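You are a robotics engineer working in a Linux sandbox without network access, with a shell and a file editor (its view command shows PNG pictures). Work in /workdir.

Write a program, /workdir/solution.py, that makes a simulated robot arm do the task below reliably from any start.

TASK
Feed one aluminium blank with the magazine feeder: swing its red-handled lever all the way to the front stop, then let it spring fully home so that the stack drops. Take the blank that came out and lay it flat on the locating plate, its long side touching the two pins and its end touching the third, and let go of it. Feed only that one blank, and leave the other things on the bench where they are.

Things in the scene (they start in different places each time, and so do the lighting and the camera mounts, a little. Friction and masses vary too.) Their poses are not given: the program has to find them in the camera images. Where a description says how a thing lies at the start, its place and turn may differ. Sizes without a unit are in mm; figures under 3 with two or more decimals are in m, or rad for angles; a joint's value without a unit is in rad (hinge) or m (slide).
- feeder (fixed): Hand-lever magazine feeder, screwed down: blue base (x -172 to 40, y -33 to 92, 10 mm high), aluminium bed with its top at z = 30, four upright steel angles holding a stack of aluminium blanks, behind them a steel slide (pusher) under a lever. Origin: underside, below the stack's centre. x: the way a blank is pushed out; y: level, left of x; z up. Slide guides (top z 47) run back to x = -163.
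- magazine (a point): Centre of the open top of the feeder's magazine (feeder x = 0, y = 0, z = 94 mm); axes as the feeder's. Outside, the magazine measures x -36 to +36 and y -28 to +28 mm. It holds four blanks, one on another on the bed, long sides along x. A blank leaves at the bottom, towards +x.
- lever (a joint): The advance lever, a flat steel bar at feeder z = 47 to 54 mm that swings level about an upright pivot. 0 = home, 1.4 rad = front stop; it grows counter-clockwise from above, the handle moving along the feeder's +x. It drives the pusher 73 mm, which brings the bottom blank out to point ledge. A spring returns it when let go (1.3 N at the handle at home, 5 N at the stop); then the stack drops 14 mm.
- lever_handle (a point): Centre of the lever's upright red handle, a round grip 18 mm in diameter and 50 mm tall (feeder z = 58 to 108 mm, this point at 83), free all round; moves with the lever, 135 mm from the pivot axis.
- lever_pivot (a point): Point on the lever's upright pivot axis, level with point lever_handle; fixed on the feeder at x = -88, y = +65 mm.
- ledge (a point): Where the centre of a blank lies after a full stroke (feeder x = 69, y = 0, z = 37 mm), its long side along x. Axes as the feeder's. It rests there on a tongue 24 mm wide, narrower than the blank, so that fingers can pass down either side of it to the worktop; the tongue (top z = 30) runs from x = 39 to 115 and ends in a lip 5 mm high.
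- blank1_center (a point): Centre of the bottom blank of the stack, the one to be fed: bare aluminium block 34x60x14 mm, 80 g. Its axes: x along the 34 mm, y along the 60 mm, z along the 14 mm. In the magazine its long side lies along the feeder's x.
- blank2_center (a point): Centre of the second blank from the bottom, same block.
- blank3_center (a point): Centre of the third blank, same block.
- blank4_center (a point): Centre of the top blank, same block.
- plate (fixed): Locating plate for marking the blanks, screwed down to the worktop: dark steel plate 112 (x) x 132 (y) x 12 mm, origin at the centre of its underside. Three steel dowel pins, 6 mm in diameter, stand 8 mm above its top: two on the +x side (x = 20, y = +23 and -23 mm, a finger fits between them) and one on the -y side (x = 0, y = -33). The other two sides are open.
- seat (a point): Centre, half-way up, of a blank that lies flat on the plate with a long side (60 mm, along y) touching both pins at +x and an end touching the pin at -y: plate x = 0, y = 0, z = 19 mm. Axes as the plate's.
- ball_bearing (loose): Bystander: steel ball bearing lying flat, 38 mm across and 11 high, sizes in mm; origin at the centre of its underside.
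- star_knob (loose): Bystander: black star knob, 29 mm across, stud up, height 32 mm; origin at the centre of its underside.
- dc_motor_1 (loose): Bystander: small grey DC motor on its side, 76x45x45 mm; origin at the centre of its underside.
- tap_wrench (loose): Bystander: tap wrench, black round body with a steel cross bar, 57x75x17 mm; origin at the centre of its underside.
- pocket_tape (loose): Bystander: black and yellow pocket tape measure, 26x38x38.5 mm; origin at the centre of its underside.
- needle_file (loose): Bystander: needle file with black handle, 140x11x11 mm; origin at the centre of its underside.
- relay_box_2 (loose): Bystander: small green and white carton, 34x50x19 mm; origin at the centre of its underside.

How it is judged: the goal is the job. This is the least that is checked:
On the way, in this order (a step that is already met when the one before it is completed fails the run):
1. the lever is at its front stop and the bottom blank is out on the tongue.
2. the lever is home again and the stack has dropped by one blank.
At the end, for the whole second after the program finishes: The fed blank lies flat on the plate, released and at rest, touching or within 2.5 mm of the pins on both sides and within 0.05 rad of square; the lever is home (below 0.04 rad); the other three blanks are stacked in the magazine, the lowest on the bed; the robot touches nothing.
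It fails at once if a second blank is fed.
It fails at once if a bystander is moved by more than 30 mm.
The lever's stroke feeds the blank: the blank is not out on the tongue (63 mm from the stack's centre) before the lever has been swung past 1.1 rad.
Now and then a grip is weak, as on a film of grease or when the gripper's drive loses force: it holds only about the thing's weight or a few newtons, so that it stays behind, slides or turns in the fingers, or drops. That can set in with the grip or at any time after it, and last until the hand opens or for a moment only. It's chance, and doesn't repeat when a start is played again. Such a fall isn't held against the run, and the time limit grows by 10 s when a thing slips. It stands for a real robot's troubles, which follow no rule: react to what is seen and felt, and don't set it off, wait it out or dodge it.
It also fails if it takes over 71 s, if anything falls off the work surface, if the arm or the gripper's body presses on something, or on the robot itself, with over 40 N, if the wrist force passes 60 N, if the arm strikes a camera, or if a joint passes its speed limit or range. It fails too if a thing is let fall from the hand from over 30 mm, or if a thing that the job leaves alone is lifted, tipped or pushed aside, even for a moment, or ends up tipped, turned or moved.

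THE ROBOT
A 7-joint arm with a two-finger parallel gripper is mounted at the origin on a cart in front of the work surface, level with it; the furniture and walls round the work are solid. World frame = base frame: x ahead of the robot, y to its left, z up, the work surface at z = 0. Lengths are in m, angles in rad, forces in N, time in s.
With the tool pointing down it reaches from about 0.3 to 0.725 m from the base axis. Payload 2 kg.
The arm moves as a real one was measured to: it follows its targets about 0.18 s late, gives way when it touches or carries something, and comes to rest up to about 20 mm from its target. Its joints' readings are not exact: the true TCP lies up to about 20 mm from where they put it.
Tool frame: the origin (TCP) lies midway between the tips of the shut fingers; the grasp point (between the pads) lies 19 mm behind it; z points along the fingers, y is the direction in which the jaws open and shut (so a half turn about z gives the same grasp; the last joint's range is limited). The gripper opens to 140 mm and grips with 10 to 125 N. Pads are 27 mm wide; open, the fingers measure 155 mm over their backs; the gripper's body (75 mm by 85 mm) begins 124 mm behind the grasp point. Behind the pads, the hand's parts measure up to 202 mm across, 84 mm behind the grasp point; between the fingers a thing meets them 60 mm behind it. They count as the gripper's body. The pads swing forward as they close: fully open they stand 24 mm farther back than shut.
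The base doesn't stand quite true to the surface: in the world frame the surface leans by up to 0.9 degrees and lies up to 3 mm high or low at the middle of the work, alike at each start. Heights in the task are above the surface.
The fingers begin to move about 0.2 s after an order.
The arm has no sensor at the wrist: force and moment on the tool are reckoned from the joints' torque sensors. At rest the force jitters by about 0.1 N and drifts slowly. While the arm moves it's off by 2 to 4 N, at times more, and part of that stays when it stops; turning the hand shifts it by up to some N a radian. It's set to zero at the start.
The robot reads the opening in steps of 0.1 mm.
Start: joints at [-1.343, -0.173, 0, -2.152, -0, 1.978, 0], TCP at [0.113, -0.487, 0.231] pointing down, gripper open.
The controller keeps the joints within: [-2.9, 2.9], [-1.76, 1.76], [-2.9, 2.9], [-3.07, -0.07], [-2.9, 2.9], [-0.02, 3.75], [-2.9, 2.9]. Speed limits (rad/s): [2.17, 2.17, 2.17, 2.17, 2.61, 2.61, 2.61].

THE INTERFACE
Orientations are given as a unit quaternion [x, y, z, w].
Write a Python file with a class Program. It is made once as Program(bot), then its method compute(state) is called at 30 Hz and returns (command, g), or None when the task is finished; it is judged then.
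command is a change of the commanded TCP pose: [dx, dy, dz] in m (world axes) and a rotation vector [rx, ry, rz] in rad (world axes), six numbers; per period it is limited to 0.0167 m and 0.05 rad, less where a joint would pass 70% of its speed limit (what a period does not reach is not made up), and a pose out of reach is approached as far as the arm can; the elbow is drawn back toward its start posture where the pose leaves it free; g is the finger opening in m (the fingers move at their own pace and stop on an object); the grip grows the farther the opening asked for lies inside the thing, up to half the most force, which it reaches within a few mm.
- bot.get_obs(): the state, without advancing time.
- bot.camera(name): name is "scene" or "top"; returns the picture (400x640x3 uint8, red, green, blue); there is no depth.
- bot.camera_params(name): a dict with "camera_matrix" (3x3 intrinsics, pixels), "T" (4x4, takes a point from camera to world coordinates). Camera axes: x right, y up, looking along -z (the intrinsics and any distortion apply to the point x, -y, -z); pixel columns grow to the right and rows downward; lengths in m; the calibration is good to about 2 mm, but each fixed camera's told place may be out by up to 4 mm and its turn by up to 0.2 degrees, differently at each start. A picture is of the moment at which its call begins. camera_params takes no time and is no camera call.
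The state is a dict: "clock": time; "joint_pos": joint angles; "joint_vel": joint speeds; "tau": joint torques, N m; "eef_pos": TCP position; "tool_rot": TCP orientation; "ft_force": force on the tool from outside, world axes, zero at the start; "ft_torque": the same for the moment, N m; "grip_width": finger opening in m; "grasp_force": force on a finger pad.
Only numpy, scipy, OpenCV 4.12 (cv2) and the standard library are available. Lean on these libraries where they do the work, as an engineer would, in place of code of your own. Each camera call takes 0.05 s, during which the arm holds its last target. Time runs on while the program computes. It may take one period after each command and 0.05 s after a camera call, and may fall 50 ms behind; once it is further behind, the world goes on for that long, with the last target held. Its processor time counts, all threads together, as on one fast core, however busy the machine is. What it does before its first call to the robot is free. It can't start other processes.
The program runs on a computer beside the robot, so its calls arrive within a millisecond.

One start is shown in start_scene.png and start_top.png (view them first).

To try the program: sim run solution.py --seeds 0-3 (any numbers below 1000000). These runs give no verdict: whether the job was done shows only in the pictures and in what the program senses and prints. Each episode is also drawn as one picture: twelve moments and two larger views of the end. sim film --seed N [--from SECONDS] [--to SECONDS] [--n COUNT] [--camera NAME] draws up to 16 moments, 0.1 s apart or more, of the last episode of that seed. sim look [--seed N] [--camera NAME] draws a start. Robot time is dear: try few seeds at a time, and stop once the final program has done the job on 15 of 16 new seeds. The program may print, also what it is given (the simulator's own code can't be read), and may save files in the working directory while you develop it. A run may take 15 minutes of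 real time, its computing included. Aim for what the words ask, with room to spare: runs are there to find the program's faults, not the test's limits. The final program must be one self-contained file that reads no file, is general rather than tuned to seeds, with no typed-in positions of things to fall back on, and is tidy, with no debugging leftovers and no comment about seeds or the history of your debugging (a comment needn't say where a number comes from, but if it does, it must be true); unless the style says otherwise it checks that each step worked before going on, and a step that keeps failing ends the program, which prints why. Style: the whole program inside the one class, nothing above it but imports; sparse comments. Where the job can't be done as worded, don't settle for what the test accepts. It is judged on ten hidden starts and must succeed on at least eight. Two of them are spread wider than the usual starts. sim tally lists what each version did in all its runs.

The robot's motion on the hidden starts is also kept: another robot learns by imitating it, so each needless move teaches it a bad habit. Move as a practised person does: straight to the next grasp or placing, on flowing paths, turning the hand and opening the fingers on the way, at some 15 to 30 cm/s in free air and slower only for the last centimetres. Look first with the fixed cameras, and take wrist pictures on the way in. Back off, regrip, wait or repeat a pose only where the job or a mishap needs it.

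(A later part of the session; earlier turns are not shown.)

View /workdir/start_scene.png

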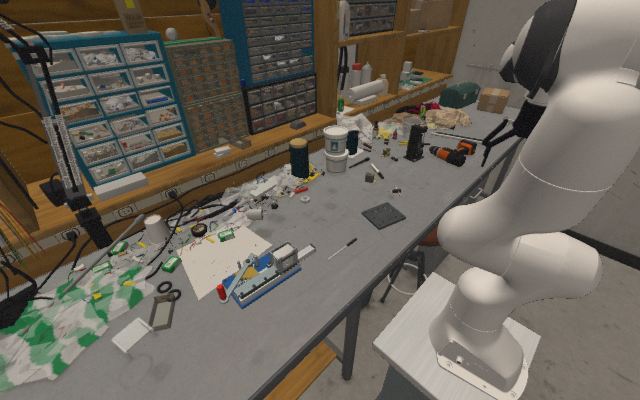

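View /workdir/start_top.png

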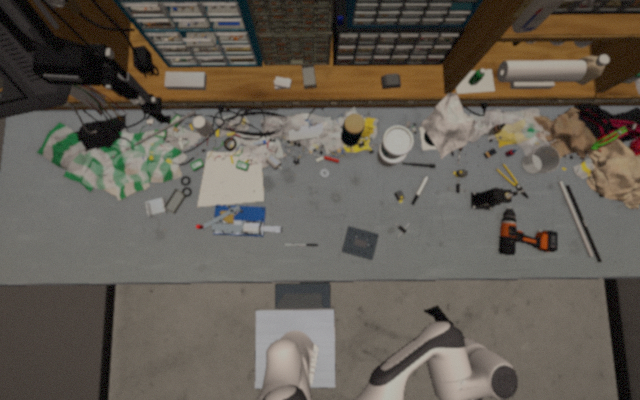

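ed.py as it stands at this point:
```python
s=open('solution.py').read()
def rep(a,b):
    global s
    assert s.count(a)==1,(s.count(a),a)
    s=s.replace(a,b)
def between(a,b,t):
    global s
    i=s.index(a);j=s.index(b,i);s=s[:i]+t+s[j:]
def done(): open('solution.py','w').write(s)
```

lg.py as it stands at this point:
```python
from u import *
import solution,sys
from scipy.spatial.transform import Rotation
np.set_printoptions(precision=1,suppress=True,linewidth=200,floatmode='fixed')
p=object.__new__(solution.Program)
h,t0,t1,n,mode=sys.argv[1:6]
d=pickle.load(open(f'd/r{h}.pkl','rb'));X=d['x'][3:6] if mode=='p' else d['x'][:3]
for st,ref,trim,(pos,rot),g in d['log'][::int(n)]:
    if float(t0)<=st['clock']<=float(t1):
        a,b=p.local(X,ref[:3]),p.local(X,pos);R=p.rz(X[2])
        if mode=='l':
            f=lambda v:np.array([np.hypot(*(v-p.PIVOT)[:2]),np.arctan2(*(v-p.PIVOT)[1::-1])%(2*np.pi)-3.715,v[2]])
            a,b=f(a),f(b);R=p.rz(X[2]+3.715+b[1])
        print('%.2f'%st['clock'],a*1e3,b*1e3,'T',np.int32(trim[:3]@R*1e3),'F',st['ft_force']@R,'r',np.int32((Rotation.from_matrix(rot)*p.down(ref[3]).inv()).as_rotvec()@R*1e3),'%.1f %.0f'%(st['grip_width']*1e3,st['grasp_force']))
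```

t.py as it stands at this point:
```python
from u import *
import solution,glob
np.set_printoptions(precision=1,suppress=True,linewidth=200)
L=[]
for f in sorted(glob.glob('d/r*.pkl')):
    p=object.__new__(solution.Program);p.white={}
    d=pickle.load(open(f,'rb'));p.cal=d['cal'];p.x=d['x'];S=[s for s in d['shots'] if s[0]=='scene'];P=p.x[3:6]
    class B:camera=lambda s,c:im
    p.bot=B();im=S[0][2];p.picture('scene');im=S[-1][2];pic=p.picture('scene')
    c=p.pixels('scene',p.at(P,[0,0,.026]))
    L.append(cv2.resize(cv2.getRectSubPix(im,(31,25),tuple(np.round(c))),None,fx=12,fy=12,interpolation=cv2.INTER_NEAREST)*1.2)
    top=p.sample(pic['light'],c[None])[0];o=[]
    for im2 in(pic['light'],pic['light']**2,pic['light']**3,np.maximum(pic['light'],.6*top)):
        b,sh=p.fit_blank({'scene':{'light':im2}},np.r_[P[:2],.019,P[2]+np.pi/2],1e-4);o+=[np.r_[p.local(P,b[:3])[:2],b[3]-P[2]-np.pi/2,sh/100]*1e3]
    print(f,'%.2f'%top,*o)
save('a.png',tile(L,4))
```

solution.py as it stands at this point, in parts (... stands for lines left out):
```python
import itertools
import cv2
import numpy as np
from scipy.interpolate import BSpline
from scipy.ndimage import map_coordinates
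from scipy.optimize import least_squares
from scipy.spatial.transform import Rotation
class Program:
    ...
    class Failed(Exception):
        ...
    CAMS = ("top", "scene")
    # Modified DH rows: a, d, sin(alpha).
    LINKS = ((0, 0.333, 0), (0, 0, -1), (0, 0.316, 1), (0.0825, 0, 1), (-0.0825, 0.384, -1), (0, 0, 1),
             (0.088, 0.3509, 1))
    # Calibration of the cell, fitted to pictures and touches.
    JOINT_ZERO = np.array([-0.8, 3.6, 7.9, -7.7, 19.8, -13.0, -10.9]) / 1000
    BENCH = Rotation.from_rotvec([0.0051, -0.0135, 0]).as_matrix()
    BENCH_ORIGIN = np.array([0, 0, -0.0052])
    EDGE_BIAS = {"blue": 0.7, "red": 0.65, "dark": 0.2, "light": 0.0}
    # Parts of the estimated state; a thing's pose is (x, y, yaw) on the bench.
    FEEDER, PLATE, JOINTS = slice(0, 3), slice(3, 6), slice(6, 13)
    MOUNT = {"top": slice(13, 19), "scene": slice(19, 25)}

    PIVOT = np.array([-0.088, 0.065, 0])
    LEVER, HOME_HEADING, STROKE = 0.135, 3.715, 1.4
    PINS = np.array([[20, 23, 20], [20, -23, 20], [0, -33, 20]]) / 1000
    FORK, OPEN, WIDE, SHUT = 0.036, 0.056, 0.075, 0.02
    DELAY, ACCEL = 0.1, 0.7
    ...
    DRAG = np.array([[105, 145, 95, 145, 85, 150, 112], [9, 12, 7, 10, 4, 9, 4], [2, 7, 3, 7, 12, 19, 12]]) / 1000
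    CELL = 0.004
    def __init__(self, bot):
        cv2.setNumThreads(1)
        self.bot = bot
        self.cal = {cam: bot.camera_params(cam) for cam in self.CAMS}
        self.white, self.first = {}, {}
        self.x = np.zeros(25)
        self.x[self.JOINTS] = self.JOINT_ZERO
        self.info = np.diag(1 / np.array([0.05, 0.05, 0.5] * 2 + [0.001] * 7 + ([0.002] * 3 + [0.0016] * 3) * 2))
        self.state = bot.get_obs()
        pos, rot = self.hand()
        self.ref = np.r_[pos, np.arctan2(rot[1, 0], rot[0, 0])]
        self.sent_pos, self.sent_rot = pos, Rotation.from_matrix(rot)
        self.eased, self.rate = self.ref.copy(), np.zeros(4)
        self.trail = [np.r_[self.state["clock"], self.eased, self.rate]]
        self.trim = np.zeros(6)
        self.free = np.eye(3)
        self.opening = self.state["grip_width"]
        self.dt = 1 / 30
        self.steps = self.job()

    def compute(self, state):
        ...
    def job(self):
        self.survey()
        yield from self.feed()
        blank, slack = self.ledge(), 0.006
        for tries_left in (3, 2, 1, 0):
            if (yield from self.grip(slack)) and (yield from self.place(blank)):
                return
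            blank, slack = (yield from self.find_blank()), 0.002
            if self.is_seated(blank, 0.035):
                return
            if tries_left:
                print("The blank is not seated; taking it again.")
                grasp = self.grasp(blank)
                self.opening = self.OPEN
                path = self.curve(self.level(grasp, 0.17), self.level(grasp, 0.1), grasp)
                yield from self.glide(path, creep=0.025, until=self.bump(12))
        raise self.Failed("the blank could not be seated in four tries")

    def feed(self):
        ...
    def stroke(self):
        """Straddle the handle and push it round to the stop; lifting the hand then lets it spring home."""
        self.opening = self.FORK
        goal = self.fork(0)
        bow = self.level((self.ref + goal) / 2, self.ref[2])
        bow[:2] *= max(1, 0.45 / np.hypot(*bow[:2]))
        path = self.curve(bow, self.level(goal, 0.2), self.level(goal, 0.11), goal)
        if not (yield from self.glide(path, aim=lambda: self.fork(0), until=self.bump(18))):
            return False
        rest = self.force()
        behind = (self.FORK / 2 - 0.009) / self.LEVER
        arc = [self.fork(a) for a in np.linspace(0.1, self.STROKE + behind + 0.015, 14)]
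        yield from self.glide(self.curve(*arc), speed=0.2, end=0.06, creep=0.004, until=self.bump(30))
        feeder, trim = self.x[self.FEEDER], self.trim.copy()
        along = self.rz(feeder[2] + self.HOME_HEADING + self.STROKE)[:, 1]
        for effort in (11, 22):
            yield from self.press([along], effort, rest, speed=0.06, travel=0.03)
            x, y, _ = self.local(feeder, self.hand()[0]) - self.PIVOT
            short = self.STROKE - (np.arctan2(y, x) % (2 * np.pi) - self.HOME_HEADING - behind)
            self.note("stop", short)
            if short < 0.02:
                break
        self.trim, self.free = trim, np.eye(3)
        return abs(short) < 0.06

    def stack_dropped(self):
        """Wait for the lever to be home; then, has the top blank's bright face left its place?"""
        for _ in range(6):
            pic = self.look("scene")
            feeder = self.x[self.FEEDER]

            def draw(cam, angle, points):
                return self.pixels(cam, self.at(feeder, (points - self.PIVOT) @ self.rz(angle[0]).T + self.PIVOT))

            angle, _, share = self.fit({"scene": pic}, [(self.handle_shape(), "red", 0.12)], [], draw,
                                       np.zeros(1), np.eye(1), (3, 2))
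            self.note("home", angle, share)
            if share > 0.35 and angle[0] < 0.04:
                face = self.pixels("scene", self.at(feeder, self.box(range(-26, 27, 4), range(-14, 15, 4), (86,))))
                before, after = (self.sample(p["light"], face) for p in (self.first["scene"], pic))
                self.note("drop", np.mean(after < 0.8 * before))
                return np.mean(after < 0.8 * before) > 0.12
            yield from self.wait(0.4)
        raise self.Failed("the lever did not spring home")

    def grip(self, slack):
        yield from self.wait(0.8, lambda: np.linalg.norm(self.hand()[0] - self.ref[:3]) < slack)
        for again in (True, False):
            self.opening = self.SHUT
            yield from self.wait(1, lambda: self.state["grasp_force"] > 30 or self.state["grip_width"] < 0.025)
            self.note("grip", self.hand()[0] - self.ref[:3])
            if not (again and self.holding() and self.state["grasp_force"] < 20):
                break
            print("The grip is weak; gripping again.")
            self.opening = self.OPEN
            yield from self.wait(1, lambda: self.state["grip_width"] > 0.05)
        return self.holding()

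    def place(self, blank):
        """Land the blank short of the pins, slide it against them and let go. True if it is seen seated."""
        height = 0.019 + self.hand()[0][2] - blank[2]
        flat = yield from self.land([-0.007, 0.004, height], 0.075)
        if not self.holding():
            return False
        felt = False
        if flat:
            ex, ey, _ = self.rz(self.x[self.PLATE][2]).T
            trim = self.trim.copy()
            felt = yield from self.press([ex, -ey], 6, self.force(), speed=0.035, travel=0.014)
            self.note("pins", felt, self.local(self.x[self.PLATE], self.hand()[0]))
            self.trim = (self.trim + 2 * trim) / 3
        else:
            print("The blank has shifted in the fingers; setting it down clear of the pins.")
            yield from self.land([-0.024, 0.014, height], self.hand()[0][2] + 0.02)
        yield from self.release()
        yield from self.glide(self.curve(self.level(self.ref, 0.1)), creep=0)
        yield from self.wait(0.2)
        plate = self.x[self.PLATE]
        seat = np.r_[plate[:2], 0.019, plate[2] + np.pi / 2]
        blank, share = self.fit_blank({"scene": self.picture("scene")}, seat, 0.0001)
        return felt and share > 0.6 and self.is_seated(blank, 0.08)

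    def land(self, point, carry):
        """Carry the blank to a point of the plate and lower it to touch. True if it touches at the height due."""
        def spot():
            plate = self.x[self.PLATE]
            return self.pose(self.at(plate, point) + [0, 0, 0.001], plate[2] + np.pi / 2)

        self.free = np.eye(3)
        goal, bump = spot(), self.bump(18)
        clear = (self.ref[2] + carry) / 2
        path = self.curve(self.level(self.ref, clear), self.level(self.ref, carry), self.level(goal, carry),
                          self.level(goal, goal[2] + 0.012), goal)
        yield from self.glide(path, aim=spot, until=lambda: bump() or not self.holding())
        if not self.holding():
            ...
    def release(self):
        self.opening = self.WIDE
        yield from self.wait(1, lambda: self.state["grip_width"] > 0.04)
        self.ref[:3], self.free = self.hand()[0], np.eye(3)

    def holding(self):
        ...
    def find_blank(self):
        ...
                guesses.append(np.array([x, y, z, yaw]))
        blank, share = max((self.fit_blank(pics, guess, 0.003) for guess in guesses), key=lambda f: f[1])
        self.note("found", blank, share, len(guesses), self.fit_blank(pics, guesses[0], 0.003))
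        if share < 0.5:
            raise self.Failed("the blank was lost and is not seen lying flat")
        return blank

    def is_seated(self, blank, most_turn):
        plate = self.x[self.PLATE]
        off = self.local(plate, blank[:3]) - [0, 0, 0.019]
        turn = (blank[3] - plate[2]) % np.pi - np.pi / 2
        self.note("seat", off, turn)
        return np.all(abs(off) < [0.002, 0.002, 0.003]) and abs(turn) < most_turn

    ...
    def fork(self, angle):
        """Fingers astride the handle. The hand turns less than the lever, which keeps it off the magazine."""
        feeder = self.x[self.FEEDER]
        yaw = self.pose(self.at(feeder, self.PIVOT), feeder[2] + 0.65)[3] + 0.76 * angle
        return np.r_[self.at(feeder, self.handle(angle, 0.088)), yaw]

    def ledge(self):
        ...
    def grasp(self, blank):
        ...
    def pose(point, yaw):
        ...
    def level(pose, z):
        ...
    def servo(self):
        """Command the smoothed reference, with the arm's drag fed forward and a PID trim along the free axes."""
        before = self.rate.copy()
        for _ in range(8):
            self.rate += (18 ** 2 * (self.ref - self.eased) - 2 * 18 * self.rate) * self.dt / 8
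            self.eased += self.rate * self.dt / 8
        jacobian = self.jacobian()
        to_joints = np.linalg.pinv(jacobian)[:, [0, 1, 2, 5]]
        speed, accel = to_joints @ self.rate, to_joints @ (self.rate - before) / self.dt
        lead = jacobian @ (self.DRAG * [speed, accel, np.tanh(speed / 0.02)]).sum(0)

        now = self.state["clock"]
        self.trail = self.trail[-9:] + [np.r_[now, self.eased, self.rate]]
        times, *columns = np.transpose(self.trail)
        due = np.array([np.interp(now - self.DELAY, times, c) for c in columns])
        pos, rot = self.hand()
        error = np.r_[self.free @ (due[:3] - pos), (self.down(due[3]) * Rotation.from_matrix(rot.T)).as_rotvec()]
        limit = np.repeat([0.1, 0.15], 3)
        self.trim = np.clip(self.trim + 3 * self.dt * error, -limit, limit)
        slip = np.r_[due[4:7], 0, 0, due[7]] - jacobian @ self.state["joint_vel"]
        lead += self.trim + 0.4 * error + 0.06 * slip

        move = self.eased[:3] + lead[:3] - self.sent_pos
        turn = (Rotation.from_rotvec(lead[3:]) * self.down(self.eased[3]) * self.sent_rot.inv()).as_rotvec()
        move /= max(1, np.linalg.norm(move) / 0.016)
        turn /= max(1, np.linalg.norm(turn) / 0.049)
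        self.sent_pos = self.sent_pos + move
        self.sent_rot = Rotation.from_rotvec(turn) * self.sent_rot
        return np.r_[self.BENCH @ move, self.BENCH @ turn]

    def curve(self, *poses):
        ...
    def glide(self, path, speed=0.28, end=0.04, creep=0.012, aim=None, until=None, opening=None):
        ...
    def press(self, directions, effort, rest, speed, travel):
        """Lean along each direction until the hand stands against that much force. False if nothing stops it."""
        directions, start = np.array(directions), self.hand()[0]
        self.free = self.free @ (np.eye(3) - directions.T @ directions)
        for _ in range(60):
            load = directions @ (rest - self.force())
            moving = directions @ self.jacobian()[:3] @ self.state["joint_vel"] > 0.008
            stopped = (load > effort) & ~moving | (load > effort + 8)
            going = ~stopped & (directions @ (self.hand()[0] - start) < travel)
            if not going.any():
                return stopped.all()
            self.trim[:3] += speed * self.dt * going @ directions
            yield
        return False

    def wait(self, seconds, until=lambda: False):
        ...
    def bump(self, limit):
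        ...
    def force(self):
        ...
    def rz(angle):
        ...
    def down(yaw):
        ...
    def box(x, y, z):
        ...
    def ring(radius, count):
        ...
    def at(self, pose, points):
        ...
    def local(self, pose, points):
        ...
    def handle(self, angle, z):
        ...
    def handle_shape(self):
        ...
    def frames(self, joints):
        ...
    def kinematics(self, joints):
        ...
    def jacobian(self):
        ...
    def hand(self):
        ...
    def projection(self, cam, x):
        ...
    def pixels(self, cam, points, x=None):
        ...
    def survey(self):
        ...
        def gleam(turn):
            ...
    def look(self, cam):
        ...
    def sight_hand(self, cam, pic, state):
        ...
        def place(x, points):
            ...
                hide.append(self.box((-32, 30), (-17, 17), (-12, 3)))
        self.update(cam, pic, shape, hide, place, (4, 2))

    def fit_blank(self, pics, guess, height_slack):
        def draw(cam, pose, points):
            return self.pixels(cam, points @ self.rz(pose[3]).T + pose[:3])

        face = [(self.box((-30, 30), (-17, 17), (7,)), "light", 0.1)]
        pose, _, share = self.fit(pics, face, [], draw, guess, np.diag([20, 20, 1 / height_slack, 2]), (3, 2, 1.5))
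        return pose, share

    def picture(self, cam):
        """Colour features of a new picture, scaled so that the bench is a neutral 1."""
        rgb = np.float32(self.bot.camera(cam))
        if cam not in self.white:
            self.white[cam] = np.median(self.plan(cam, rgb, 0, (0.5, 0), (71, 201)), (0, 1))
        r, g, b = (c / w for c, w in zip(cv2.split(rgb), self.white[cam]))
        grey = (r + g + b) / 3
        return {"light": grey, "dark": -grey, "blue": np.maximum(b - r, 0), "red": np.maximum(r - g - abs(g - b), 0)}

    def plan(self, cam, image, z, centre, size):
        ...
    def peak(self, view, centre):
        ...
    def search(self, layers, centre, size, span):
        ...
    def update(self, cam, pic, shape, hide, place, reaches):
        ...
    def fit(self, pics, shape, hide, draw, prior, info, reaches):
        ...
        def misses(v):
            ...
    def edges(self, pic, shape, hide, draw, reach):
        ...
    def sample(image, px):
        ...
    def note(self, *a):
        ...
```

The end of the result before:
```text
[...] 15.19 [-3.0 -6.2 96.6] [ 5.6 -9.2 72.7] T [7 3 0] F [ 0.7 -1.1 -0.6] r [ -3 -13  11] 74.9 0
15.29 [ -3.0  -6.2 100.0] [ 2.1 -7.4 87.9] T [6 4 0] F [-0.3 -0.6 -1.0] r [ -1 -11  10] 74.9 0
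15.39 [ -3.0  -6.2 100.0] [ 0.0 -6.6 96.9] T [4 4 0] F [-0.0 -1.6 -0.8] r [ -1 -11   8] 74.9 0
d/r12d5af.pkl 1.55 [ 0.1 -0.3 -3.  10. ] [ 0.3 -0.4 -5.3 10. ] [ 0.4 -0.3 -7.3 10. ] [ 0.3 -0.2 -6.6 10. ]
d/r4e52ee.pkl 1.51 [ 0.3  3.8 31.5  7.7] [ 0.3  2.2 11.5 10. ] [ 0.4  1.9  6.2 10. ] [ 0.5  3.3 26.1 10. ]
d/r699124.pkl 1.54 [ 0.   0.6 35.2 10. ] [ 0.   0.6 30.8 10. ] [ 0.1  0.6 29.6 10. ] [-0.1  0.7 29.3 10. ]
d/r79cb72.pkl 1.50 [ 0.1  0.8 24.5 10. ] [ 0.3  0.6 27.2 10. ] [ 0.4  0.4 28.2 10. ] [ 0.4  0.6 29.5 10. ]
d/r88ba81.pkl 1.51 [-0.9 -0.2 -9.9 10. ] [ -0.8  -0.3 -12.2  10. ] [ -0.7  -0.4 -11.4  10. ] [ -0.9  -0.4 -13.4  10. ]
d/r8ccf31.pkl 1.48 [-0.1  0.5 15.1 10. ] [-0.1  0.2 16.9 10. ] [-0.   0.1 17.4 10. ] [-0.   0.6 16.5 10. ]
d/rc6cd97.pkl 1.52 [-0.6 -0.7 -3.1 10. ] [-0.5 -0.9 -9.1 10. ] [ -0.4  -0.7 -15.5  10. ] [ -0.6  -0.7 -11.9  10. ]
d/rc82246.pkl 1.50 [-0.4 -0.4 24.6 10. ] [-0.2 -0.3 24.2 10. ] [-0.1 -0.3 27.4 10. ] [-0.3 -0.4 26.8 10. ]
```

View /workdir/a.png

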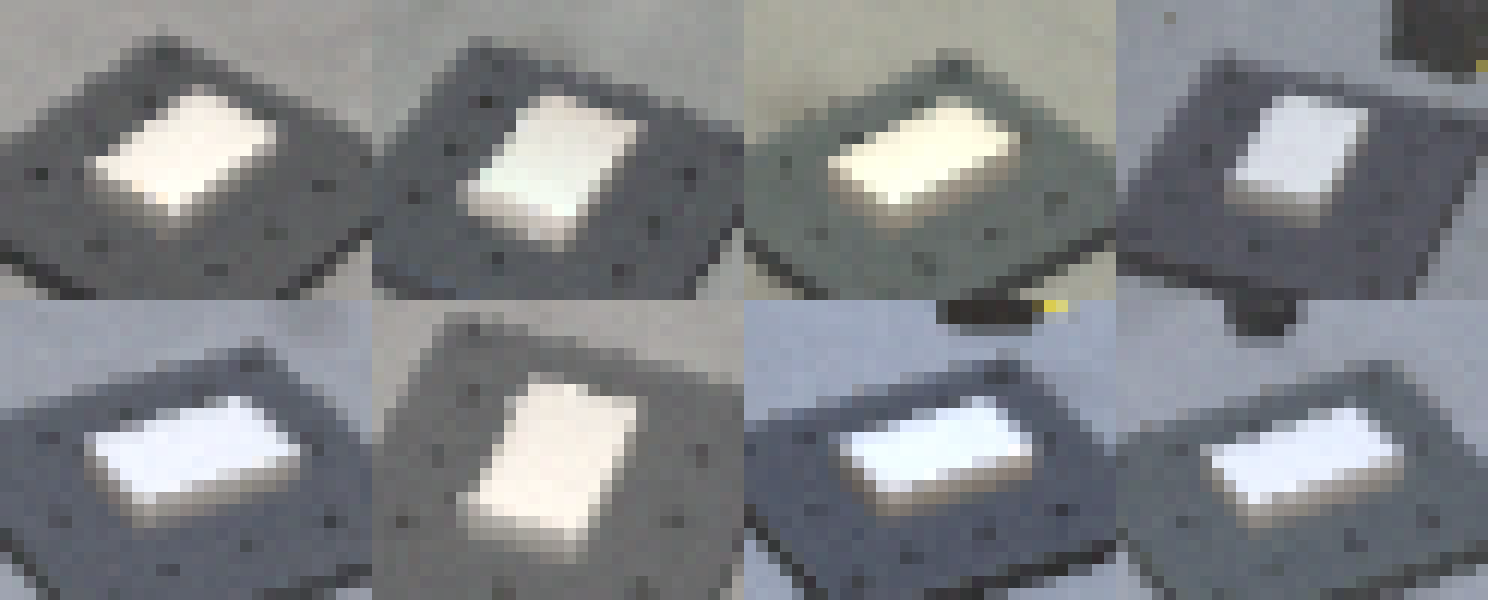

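```bash
cd /workdir; python3 - <<'E'
from ed import *
rep("        self.trim = np.zeros(6)\n","        self.trim, self.lean = np.zeros(6), np.zeros(3)\n")
rep("self.eased[:3] + lead[:3] -","self.eased[:3] + self.lean + lead[:3] -")
rep("self.trim[:3] += speed","self.lean += speed")
rep('''    def wait(''','''    def relax(self):
        """Stop leaning and hold the place where the hand is."""
        self.ref[:3] = self.eased[:3] = self.hand()[0]
        self.lean, self.free, self.trail = np.zeros(3), np.eye(3), []

    def wait(''')
rep('self.trail = [np.r_[self.state["clock"], self.eased, self.rate]]','self.trail = []')
rep("feeder, trim = self.x[self.FEEDER], self.trim.copy()","feeder = self.x[self.FEEDER]")
rep("        self.trim, self.free = trim, np.eye(3)\n","        self.relax()\n")
rep("            trim = self.trim.copy()\n","")
rep("            self.trim = (self.trim + 2 * trim) / 3\n","")
rep('''        self.free = np.eye(3)
        goal, bump''','''        self.relax()
        goal, bump''')
rep('''        self.opening = self.WIDE
''','''        self.relax()
        self.opening = self.WIDE
''')
rep('''        self.ref[:3], self.free = self.hand()[0], np.eye(3)
''','')
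rep('''            self.opening = self.SHUT
''','''            self.opening = self.SHUT
''')
rep('self.state["grasp_force"] < 20','self.state["grasp_force"] < 30')
rep('"light", 0.1)]\n        pose','"shine", 0.4)]\n        pose')
rep('''{"light": grey, "dark": -grey, "blue"''','''{"light": grey, "dark": -grey, "shine": grey * grey * grey,
                "blue"''')
rep('"light": 0.0}','"light": 0.0, "shine": 0.2}')
rep("def is_seated(self, blank, most_turn)","def is_seated(self, blank, most_off, most_turn)")
rep("[0.002, 0.002, 0.003]","[0.002, most_off, 0.003]")
rep("is_seated(blank, 0.035)","is_seated(blank, 0.0018, 0.035)")
rep('''        plate = self.x[self.PLATE]
        seat = ''','''        plate = self.x[self.PLATE]
        # This far along it may have been a finger that met a pin, so the picture must be the surer for it.
        most_off = 0.002 if self.local(plate, self.ref[:3])[1] < -0.005 else 0.003
        seat = ''')
rep("is_seated(blank, 0.08)","is_seated(blank, most_off, 0.08)")
done()
E
cat > inj.py <<'E'

Dev=Program
class Program(Dev):
    t0=None
    def compute(s,st):
        r=Dev.compute(s,st)
        if r is None:return r
        h=hashlib.md5(np.array(s.cal['top']['T']).tobytes()).hexdigest()[:6]
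        k=['8ccf31','699124','4e52ee','12d5af','c82246','c6cd97','79cb72','88ba81','f45199','17f493','172bd1','451935'].index(h)%6
        if s.t0 is None and s.opening==s.SHUT and st['grasp_force']>30:
            p=s.hand()[0];a=np.linalg.norm(p[:2]-s.ledge()[:2]);b=np.linalg.norm(p[:2]-s.x[3:5])
            if [True,p[2]>.045,a>.04,b<.14,b<.05,b<.015][k]:s.t0=st['clock'];print('INJECT',k,s.t0)
        if s.t0 and st['clock']<s.t0+.25:return r[0],.04
        return r
E
cat solution.py dev_tail.py inj.py > devi.py; sim run devi.py --seeds 6-11 | grep -v ' home \| drop \| stop '
```

```text
seed 6: ran (26.09 s, 0.26 s of it while the program computed)
  peaks (forces smoothed over 0.04 s; joint_speed as a share of its limit): {'wrist_N': 14.48, 'joint_speed': 0.48}
  printed:
    4.76 upd top 0.646 1.301 [-0.0007 -0.002  -0.0002 -0.0007 -0.002  -0.0001] F [-3.2 -0.7  0. ] g 36.0 0
    4.91 upd scene 0.581 1.871 [-0.0006 -0.0016  0.0002 -0.0005 -0.0016 -0.0001] F [-2.7  0.7 -0.3] g 36.0 0
    10.28 grip [0.0006 0.001  0.003 ] F [1.8 1.2 1.9] g 29.8 65
    INJECT 0 10.275
    13.01 found [ 0.5331  0.1567  0.0361 -1.6875] 0.79 4 (array([ 0.533 ,  0.158 ,  0.0365, -1.6985]), np.float64(0.7741935483870968)) F [-0.3  0.7 -0.1] g 74.9 0
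    13.01 seat [0.1112 0.4854 0.0171] -0.476 F [-0.3  0.7 -0.1] g 74.9 0
    The blank is not seated; taking it again.
    16.24 grip [0.0006 0.0002 0.0018] F [ 2.3 -0.6  1.5] g 30.1 65
    20.07 down 0.017 [-0.0054  0.0036  0.0157] F [-1.1  1.5  5.1] g 30.1 65
    20.98 pins True [-0.0001 -0.0038  0.0161] F [-11.1   4.3   6.5] g 30.1 65
    22.18 seat [-0.0003  0.0004  0.    ] 0.032 F [-2.2  1.5 -0.3] g 74.9 0
    END 22.2
    TRUTH top [ 0.2 -0.6 25.2] 1.0
    TRUTH scene [-0.4  0.6 35.9] 1.0
    The blank is seated.
    79cb72 [ 0.537   0.2277 -1.7003  0.5986 -0.3358  0.3586] [0.8 0.1 0.9 0.3 0.4 0.4 0. ]
seed 7: ran (25.39 s, 0.26 s of it while the program computed)
  peaks (forces smoothed over 0.04 s; joint_speed as a share of its limit): {'wrist_N': 19.18, 'joint_speed': 0.49}
  printed:
    9.91 grip [0.0004 0.0005 0.0032] F [ 0.8 -0.9  2.7] g 29.8 65
    INJECT 1 10.2417
    12.97 found [ 0.5832 -0.0008  0.0365  1.2953] 0.719 4 (array([ 0.59  , -0.0017,  0.0359, -1.5585]), np.float64(0.40350877192982454)) F [-0.4  0.9  0.5] g 74.9 0
    12.97 seat [0.0392 0.3187 0.0175] 0.086 F [-0.4  0.9  0.5] g 74.9 0
    The blank is not seated; taking it again.
    16.31 grip [ 0.0004 -0.0001  0.0017] F [ 2.  -1.   1.8] g 29.9 65
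    19.81 down 0.017 [-0.0079  0.0048  0.0121] F [-3.   1.2 14.7] g 33.3 26
    20.74 pins True [-0.0008 -0.0073  0.0124] F [-8.7 10.  14.1] g 33.4 22
    21.94 seat [-0.001   0.0005  0.    ] -0.009 F [ 1.7 -0.8 -0.9] g 74.9 0
    END 21.9
    TRUTH top [ 0.4  1.2 16.5] 0.96
    TRUTH scene [-1.   0.8 -5. ] 1.0
    The blank is seated.
    88ba81 [ 0.6073  0.0655 -1.6834  0.4343 -0.2849 -0.3614] [ 0.2 -0.3  0.   0.   0.1 -0.1 -0. ]
seed 8: ran (24.96 s, 0.26 s of it while the program computed)
  peaks (forces smoothed over 0.04 s; joint_speed as a share of its limit): {'wrist_N': 13.04, 'joint_speed': 0.5}
  printed:
    9.94 grip [0.0005 0.0014 0.0021] F [2.5 2.4 0.9] g 29.9 65
    INJECT 2 10.8417
    13.21 found [ 0.4993 -0.0947  0.0061 -1.3803] 1.0 4 (array([ 0.4419,  0.0594,  0.0391, -1.4407]), np.float64(0.4918032786885246)) F [ 0.4  2.8 -2.6] g 74.9 0
    13.21 seat [-0.1229  0.2551 -0.0129] 0.364 F [ 0.4  2.8 -2.6] g 74.9 0
    The blank is not seated; taking it again.
    16.38 grip [0.0009 0.0005 0.0018] F [2.1 0.8 0.9] g 30.1 65
    19.04 down 0.017 [-0.0032  0.0028  0.0191] F [-1.8  2.6  2.4] g 29.7 69
    19.91 pins True [ 0.001  -0.0037  0.019 ] F [-7.9  9.9  2.7] g 29.7 69
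    21.07 seat [-0.0003  0.0004  0.    ] 0.005 F [-0.8  1.9  0.2] g 74.9 0
    END 21.1
    TRUTH top [ 1.  -0.6  6.2] 0.96
    TRUTH scene [-0.5  0.5  3.1] 1.0
    The blank is seated.
    f45199 [ 0.4394  0.127  -1.4605  0.5759 -0.3661 -0.1734] [-0.2 -0.  -0.1  0.3  0.1  0.   0. ]
seed 9: ran (18.56 s, 0.26 s of it while the program computed)
  peaks (forces smoothed over 0.04 s; joint_speed as a share of its limit): {'wrist_N': 13.78, 'joint_speed': 0.48}
  printed:
    10.01 grip [0.0005 0.0014 0.0033] F [ 0.5 -1.3  0.3] g 29.8 65
    12.47 down 0.019 [-0.0086  0.0036  0.0185] F [-1.1 -0.7  0.8] g 33.3 12
    13.44 pins True [-0.0005 -0.0064  0.0123] F [-10.4   5.6   4. ] g 33.8 12
    14.64 seat [-0.0001  0.      0.    ] 0.005 F [ 0.4 -1.8 -1.3] g 74.9 0
    END 14.6
    TRUTH top [-0.3 -0.1  7.3] 0.96
    TRUTH scene [-0.1  0.1 10.5] 1.0
    The blank is seated.
    17f493 [ 0.5964  0.1316 -1.7721  0.4495 -0.0773  0.0064] [ 0.2 -0.3  0.   0.2  0.1  0.1 -0. ]
seed 10: ran (26.22 s, 0.25 s of it while the program computed)
  peaks (forces smoothed over 0.04 s; joint_speed as a share of its limit): {'wrist_N': 14.04, 'joint_speed': 0.48}
  printed:
    9.93 grip [0.0003 0.0006 0.0031] F [-0.   0.3  0.4] g 29.8 65
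    INJECT 4 11.5667
    14.47 found [ 0.5796 -0.2843  0.0147 -1.1828] 1.0 4 (array([ 0.5877,  0.0053,  0.0342, -1.7055]), np.float64(0.4642857142857143)) F [-2.2  0.4 -1.2] g 74.9 0
    14.47 seat [-0.0042 -0.0033 -0.0043] 0.017 F [-2.2  0.4 -1.2] g 74.9 0
    The blank is not seated; taking it again.
    18.07 grip [ 0.0002 -0.0005  0.0022] F [-2.   0.5 -0.3] g 30.4 64
    20.30 down 0.018 [-0.0086  0.0062  0.0133] F [-3.3  0.6  5.3] g 30.4 64
    21.10 pins True [ 0.0007 -0.0037  0.0137] F [-12.4   3.7   7.5] g 30.4 64
    22.30 seat [-0.0006 -0.0002  0.    ] -0.001 F [-0.7 -0.8 -0.5] g 74.9 0
    END 22.3
    TRUTH top [ 0.5 -0.8  1.9] 1.0
    TRUTH scene [-0.8 -0.4  9. ] 1.0
    The blank is seated.
    172bd1 [ 0.6061  0.076  -1.7167  0.5836 -0.2806  0.3723] [-0.4  0.  -0.1  0.1  0.4  0.2  0. ]
seed 11: ran (49.57 s, 0.25 s of it while the program computed)
  peaks (forces smoothed over 0.04 s; joint_speed as a share of its limit): {'wrist_N': 18.21, 'joint_speed': 0.5}
  printed:
    9.60 grip [0.0011 0.0014 0.0027] F [ 1.5 -1.2  3.6] g 29.9 65
    INJECT 5 11.5333
    14.65 found [ 0.5741 -0.3454  0.0145 -1.5709] 0.979 4 (array([ 0.432 , -0.071 ,  0.0351, -1.7841]), np.float64(0.38333333333333336)) F [ 0.1 -0.2  2.1] g 74.9 0
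    14.65 seat [-0.0045 -0.0014 -0.0045] 0.018 F [ 0.1 -0.2  2.1] g 74.9 0
    The blank is not seated; taking it again.
    18.35 grip [-0.0001 -0.0009  0.0022] F [ 2.4 -1.9  0.8] g 30.5 63
    20.68 down 0.018 [-0.0077  0.0046  0.0127] F [-2.3 -0.6  5.4] g 30.5 64
    21.58 pins True [ 0.0015 -0.0052  0.0131] F [-8.8  6.9  9.1] g 30.5 64
    22.78 seat [-0.0002  0.0024  0.    ] -0.027 F [ 1.3 -0.4  0.5] g 74.9 0
    25.30 found [ 0.5807 -0.3463  0.0138 -1.5806] 1.0 4 (array([ 0.4323, -0.0729,  0.0339, -1.7858]), np.float64(0.35)) F [-0.  -2.9 -0.2] g 74.9 0
    25.30 seat [ 0.0023 -0.0022 -0.0052] 0.008 F [-0.  -2.9 -0.2] g 74.9 0
    The blank is not seated; taking it again.
    29.07 grip [-0.0026 -0.0008  0.0025] F [-2.   0.6  0.7] g 30.5 63
    31.37 down 0.018 [-0.0083  0.0048  0.0125] F [-3.5  2.3 15.3] g 30.5 65
    32.47 pins True [ 0.0017 -0.0055  0.0133] F [-11.1   8.6  10.7] g 30.5 64
    33.70 seat [-0.     0.003  0.   ] -0.001 F [ 0.9 -0.4 -0.1] g 74.9 0
    36.22 found [ 0.5808 -0.3463  0.0139 -1.5746] 1.0 4 (array([ 0.4325, -0.0735,  0.0339, -1.8194]), np.float64(0.38333333333333336)) F [ 0.6 -1.3  0. ] g 74.9 0
    36.22 seat [ 0.0023 -0.0022 -0.0051] 0.014 F [ 0.6 -1.3  0. ] g 74.9 0
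    The blank is not seated; taking it again.
    39.98 grip [-0.0025 -0.0009  0.0025] F [-1.8  2.7  1.6] g 30.5 63
    42.35 down 0.018 [-0.0076  0.0044  0.0124] F [-0.2  0.1  5.1] g 30.5 64
    43.22 pins True [ 0.0015 -0.0055  0.0127] F [-8.3  6.3  7.9] g 30.5 64
    44.45 seat [0.     0.0028 0.    ] -0.008 F [-1.2 -1.1  0.9] g 74.9 0
    46.97 found [ 0.5807 -0.3462  0.0139 -1.5719] 0.979 4 (array([ 0.4326, -0.0745,  0.0334, -1.8121]), np.float64(0.35)) F [-0.4  0.2  2.1] g 74.9 0
    46.97 seat [ 0.0023 -0.0021 -0.0051] 0.017 F [-0.4  0.2  2.1] g 74.9 0
    FAIL the blank could not be seated in four tries
    END 47.0
    TRUTH top [ 0.7 -0.8  8.4] 0.86
    TRUTH scene [-0.2  4.8  2.3] 0.81
    The blank is seated.
    451935 [ 0.4505  0.0007 -1.7624  0.5784 -0.344  -0.0183] [ 0.1 -0.4  0.4  0.1 -0.   0.  -0. ]
seed 6 drawn, picture: /workdir/pics/film_33_6.png
seed 7 drawn, picture: /workdir/pics/film_33_7.png
seed 8 drawn, picture: /workdir/pics/film_33_8.png
seed 9 drawn, picture: /workdir/pics/film_33_9.png
seed 10 drawn, picture: /workdir/pics/film_33_10.png
seed 11 drawn, picture: /workdir/pics/film_33_11.png
6 run
```

```bash
cd /workdir; python3 lg.py 79cb72 19.7 22 2 p; python3 - <<'E'
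t=open('t.py').read()
a=t.index("    for im2 in");b=t.index("    print(f")
t=t[:a]+'''    draw=lambda c,v,q:p.pixels(c,p.at(P,p.at(v,q)))
    face=p.box((-17,17),(-30,30),(26,))
    for feat,hide in(('shine',[]),('light',[p.box((-17,17),(-30,30),(-10,8))]),('light',[p.box((-40,11),(-24,60),(26,))])):
        x,_,sh=p.fit({'scene':pic},[(face,feat,.3)],hide,draw,np.zeros(3),np.diag([20,20,10.]),(3,2,1.5));o+=[np.r_[x,sh/100]*1e3]
    im=[s for s in d['shots'] if s[0]=='top'][-1][2];pic=p.picture('top')
    x,_,sh=p.fit({'top':pic},[(face,'shine',.3)],[],draw,np.zeros(3),np.diag([20,20,2.]),(3,2,1.5));o+=[np.r_[x,sh/100]*1e3]
'''+t[b:]
open('t.py','w').write(t)
E
python3 t.py
```

View /workdir/a.png

```text
19.71 [-7.0  4.0 18.3] [-4.1  2.4 18.5] T [10 -6  6] F [-0.4 -0.8  0.5] r [ 4 -3  0] 30.1 65
19.77 [-7.0  4.0 18.3] [-4.4  2.9 18.0] T [10 -5  6] F [-0.1 -0.7  1.2] r [ 6 -3  0] 30.1 65
19.84 [-7.0  4.0 18.3] [-4.9  3.5 17.3] T [ 9 -5  6] F [-0.3 -0.4  1.5] r [ 7 -2  0] 30.1 65
19.91 [-7.0  4.0 18.3] [-5.5  4.0 16.3] T [ 9 -5  6] F [0.3 0.1 1.3] r [ 7 -1  1] 30.1 65
19.98 [-7.0  4.0 18.3] [-5.6  4.0 15.8] T [ 9 -5  6] F [-0.3  0.2  1.8] r [ 6 -1  2] 30.1 65
20.04 [-7.0  4.0 18.3] [-5.4  3.7 15.7] T [ 9 -5  6] F [-0.2  1.0  3.8] r [ 5 -2  3] 30.1 65
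20.11 [-7.0  4.0 18.3] [-5.3  3.6 15.6] T [ 9 -5  6] F [-0.5  1.8  5.6] r [ 4 -2  4] 30.1 65
20.18 [-7.0  4.0 18.3] [-5.3  3.4 15.6] T [ 9 -5  6] F [-0.4  1.9  6.3] r [ 3 -2  5] 30.1 65
20.24 [-7.0  4.0 18.3] [-5.2  3.3 15.6] T [ 9 -5  6] F [-0.7  1.7  6.5] r [ 3 -2  6] 30.1 65
20.31 [-7.0  4.0 18.3] [-5.1  3.2 15.6] T [ 9 -5  6] F [-1.2  1.5  6.6] r [ 2 -1  7] 30.1 65
20.38 [-7.0  4.0 18.3] [-4.9  3.2 15.7] T [ 9 -5  6] F [-1.0  0.9  3.9] r [ 2 -1  8] 30.1 65
20.44 [-7.0  4.0 18.3] [-4.7  3.0 15.7] T [ 9 -5  6] F [-1.2  1.4  3.4] r [ 2 -1  9] 30.1 65
20.51 [-7.0  4.0 18.3] [-3.7  2.4 15.8] T [ 9 -5  6] F [-2.2  1.1  3.1] r [ 1 -2  9] 30.1 65
20.57 [-7.0  4.0 18.3] [-1.8  0.9 15.8] T [ 9 -5  6] F [-1.9 -0.1  4.0] r [-1 -3  8] 30.1 65
20.64 [-7.0  4.0 18.3] [-0.6 -1.3 15.7] T [ 9 -5  6] F [-5.1  2.0  6.8] r [-3 -3  7] 30.1 65
20.71 [-7.0  4.0 18.3] [-0.5 -3.6 15.9] T [ 9 -5  6] F [-4.6  3.2  5.5] r [-6 -1  5] 30.1 65
20.77 [-7.0  4.0 18.3] [-0.4 -3.6 15.9] T [ 9 -5  6] F [-5.9  4.0  4.6] r [-1  1  3] 30.1 65
20.84 [-7.0  4.0 18.3] [-0.3 -3.7 15.9] T [ 9 -5  6] F [-6.9  5.8  5.1] r [3 4 3] 30.1 65
20.91 [-7.0  4.0 18.3] [-0.1 -3.7 16.0] T [ 9 -5  6] F [-8.3  6.7  5.9] r [7 8 1] 30.1 65
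20.98 [-0.1 -3.8 16.1] [-0.1 -3.8 16.1] T [ 9 -5  6] F [-9.0  7.9  6.4] r [11 11  0] 30.1 65
21.04 [-0.1 -3.8 16.1] [-0.1 -3.9 16.2] T [ 8 -5  6] F [-9.3  8.3  6.7] r [14 13  0] 30.1 65
21.11 [-0.1 -3.8 16.1] [-0.1 -3.8 16.2] T [ 9 -5  6] F [-8.0  7.6  6.8] r [16 13  0] 30.1 65
21.18 [-0.1 -3.8 16.1] [-0.4 -3.6 16.2] T [ 9 -5  6] F [-5.1  4.5  3.0] r [16 12  0] 30.1 65
21.24 [-0.1 -3.8 16.9] [ 0.8 -5.5 15.7] T [ 9 -5  6] F [-0.9  0.4 -0.3] r [9 7 0] 44.2 0
21.31 [-0.1 -3.8 20.8] [ 4.3 -9.5 16.0] T [ 8 -4  6] F [-0.6 -0.6  1.0] r [-2 -2  0] 60.9 0
21.38 [-0.1 -3.8 27.8] [  5.4 -10.2  16.3] T [ 7 -3  6] F [-1.1  0.1  0.2] r [-5 -5  0] 74.4 0
21.44 [-0.1 -3.8 37.9] [  6.0 -10.6  17.7] T [ 6 -1  6] F [-1.6 -0.4 -0.3] r [-7 -6  1] 74.9 0
21.51 [-0.1 -3.8 50.9] [  7.1 -12.2  22.1] T [4 0 7] F [-1.9  0.8 -0.6] r [-13  -9   2] 74.9 0
21.57 [-0.1 -3.8 63.1] [  8.2 -14.1  30.1] T [3 1 7] F [-0.2  0.2 -1.8] r [-19 -13   3] 74.9 0
21.64 [-0.1 -3.8 73.8] [  7.4 -13.2  41.2] T [1 3 7] F [ 0.9 -0.7 -0.9] r [-18 -12   3] 74.9 0
21.71 [-0.1 -3.8 82.8] [  5.6 -10.9  54.4] T [0 5 7] F [-1.9  0.3  0.2] r [-15 -10   3] 74.9 0
21.77 [-0.1 -3.8 90.2] [ 4.5 -9.3 68.0] T [0 6 6] F [-1.3 -0.1  0.4] r [-13 -10   3] 74.9 0
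21.84 [-0.1 -3.8 95.9] [ 3.5 -7.9 79.8] T [-1  7  5] F [-0.4  0.4 -0.7] r [-13 -10   3] 74.9 0
21.91 [-0.1 -3.8 99.9] [ 2.2 -5.9 88.7] T [-1  7  4] F [-0.9  1.5  0.8] r [-10 -10   3] 74.9 0
21.98 [ -0.1  -3.8 100.0] [ 1.0 -4.1 94.8] T [-2  7  3] F [-0.9  0.8 -0.6] r [-7 -8  3] 74.9 0
d/r12d5af.pkl 1.55 [ 0.2 -0.3 -2.3 10. ] [ 0.4 -0.8 -5.9 10. ] [0. 0. 0. 0.] [ 0.6 -0.2 13.6 10. ]
d/r172bd1.pkl 1.47 [-0.7 -0.3 -1.2 10. ] [-0.2  0.  -2.3 10. ] [0. 0. 0. 0.] [ 0.4 -1.  -7.7 10. ]
d/r17f493.pkl 1.53 [-0.1  0.   4.2 10. ] [ 0.2 -0.4 10.3 10. ] [0. 0. 0. 0.] [-0.1 -0.1 10.2 10. ]
d/r451935.pkl 1.52 [-0.   3.3 -3.9 10. ] [-0.   0.  -9.4  9.2] [0. 0. 0. 0.] [ 0.9 -1.   7.1 10. ]
d/r4e52ee.pkl 1.51 [ 0.3  1.9  0.6 10. ] [ 0.5  0.5 -5.1 10. ] [0. 0. 0. 0.] [ 0.5  0.1 10.9 10. ]
d/r699124.pkl 1.54 [-0.1  0.7 16.8 10. ] [ 0.2  0.2 19.6 10. ] [0. 0. 0. 0.] [ 1.3 -1.3 -3.7 10. ]
d/r79cb72.pkl 1.50 [-0.2  0.4 23.2 10. ] [-0.1  0.5 16.8 10. ] [0. 0. 0. 0.] [ 0.4 -0.6 35.9 10. ]
d/r88ba81.pkl 1.51 [-1.   0.5 -5.7 10. ] [-0.5  0.5 -2.1 10. ] [0. 0. 0. 0.] [ 0.4  1.3 21.9 10. ]
d/r8ccf31.pkl 1.48 [-0.1  0.2 10.8 10. ] [ 0.   0.2 13.3 10. ] [ 0.1  0.  15.6 10. ] [ 0.8  0.1 -5.5 10. ]
d/rc6cd97.pkl 1.52 [-0.4 -0.9 -7.9 10. ] [-0.2 -1.  -2.3 10. ] [0. 0. 0. 0.] [ 0.1 -0.6 -7.4 10. ]
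d/rc82246.pkl 1.50 [-0.3 -0.3 16.1 10. ] [-0.  -0.8 17.5 10. ] [0. 0. 0. 0.] [ 0.6 -0.1  2.1 10. ]
d/rf45199.pkl 1.48 [-0.3  0.5  3.1 10. ] [ 0.1 -0.1 -7.9 10. ] [0. 0. 0. 0.] [ 1.  -0.8  9.5 10. ]
```

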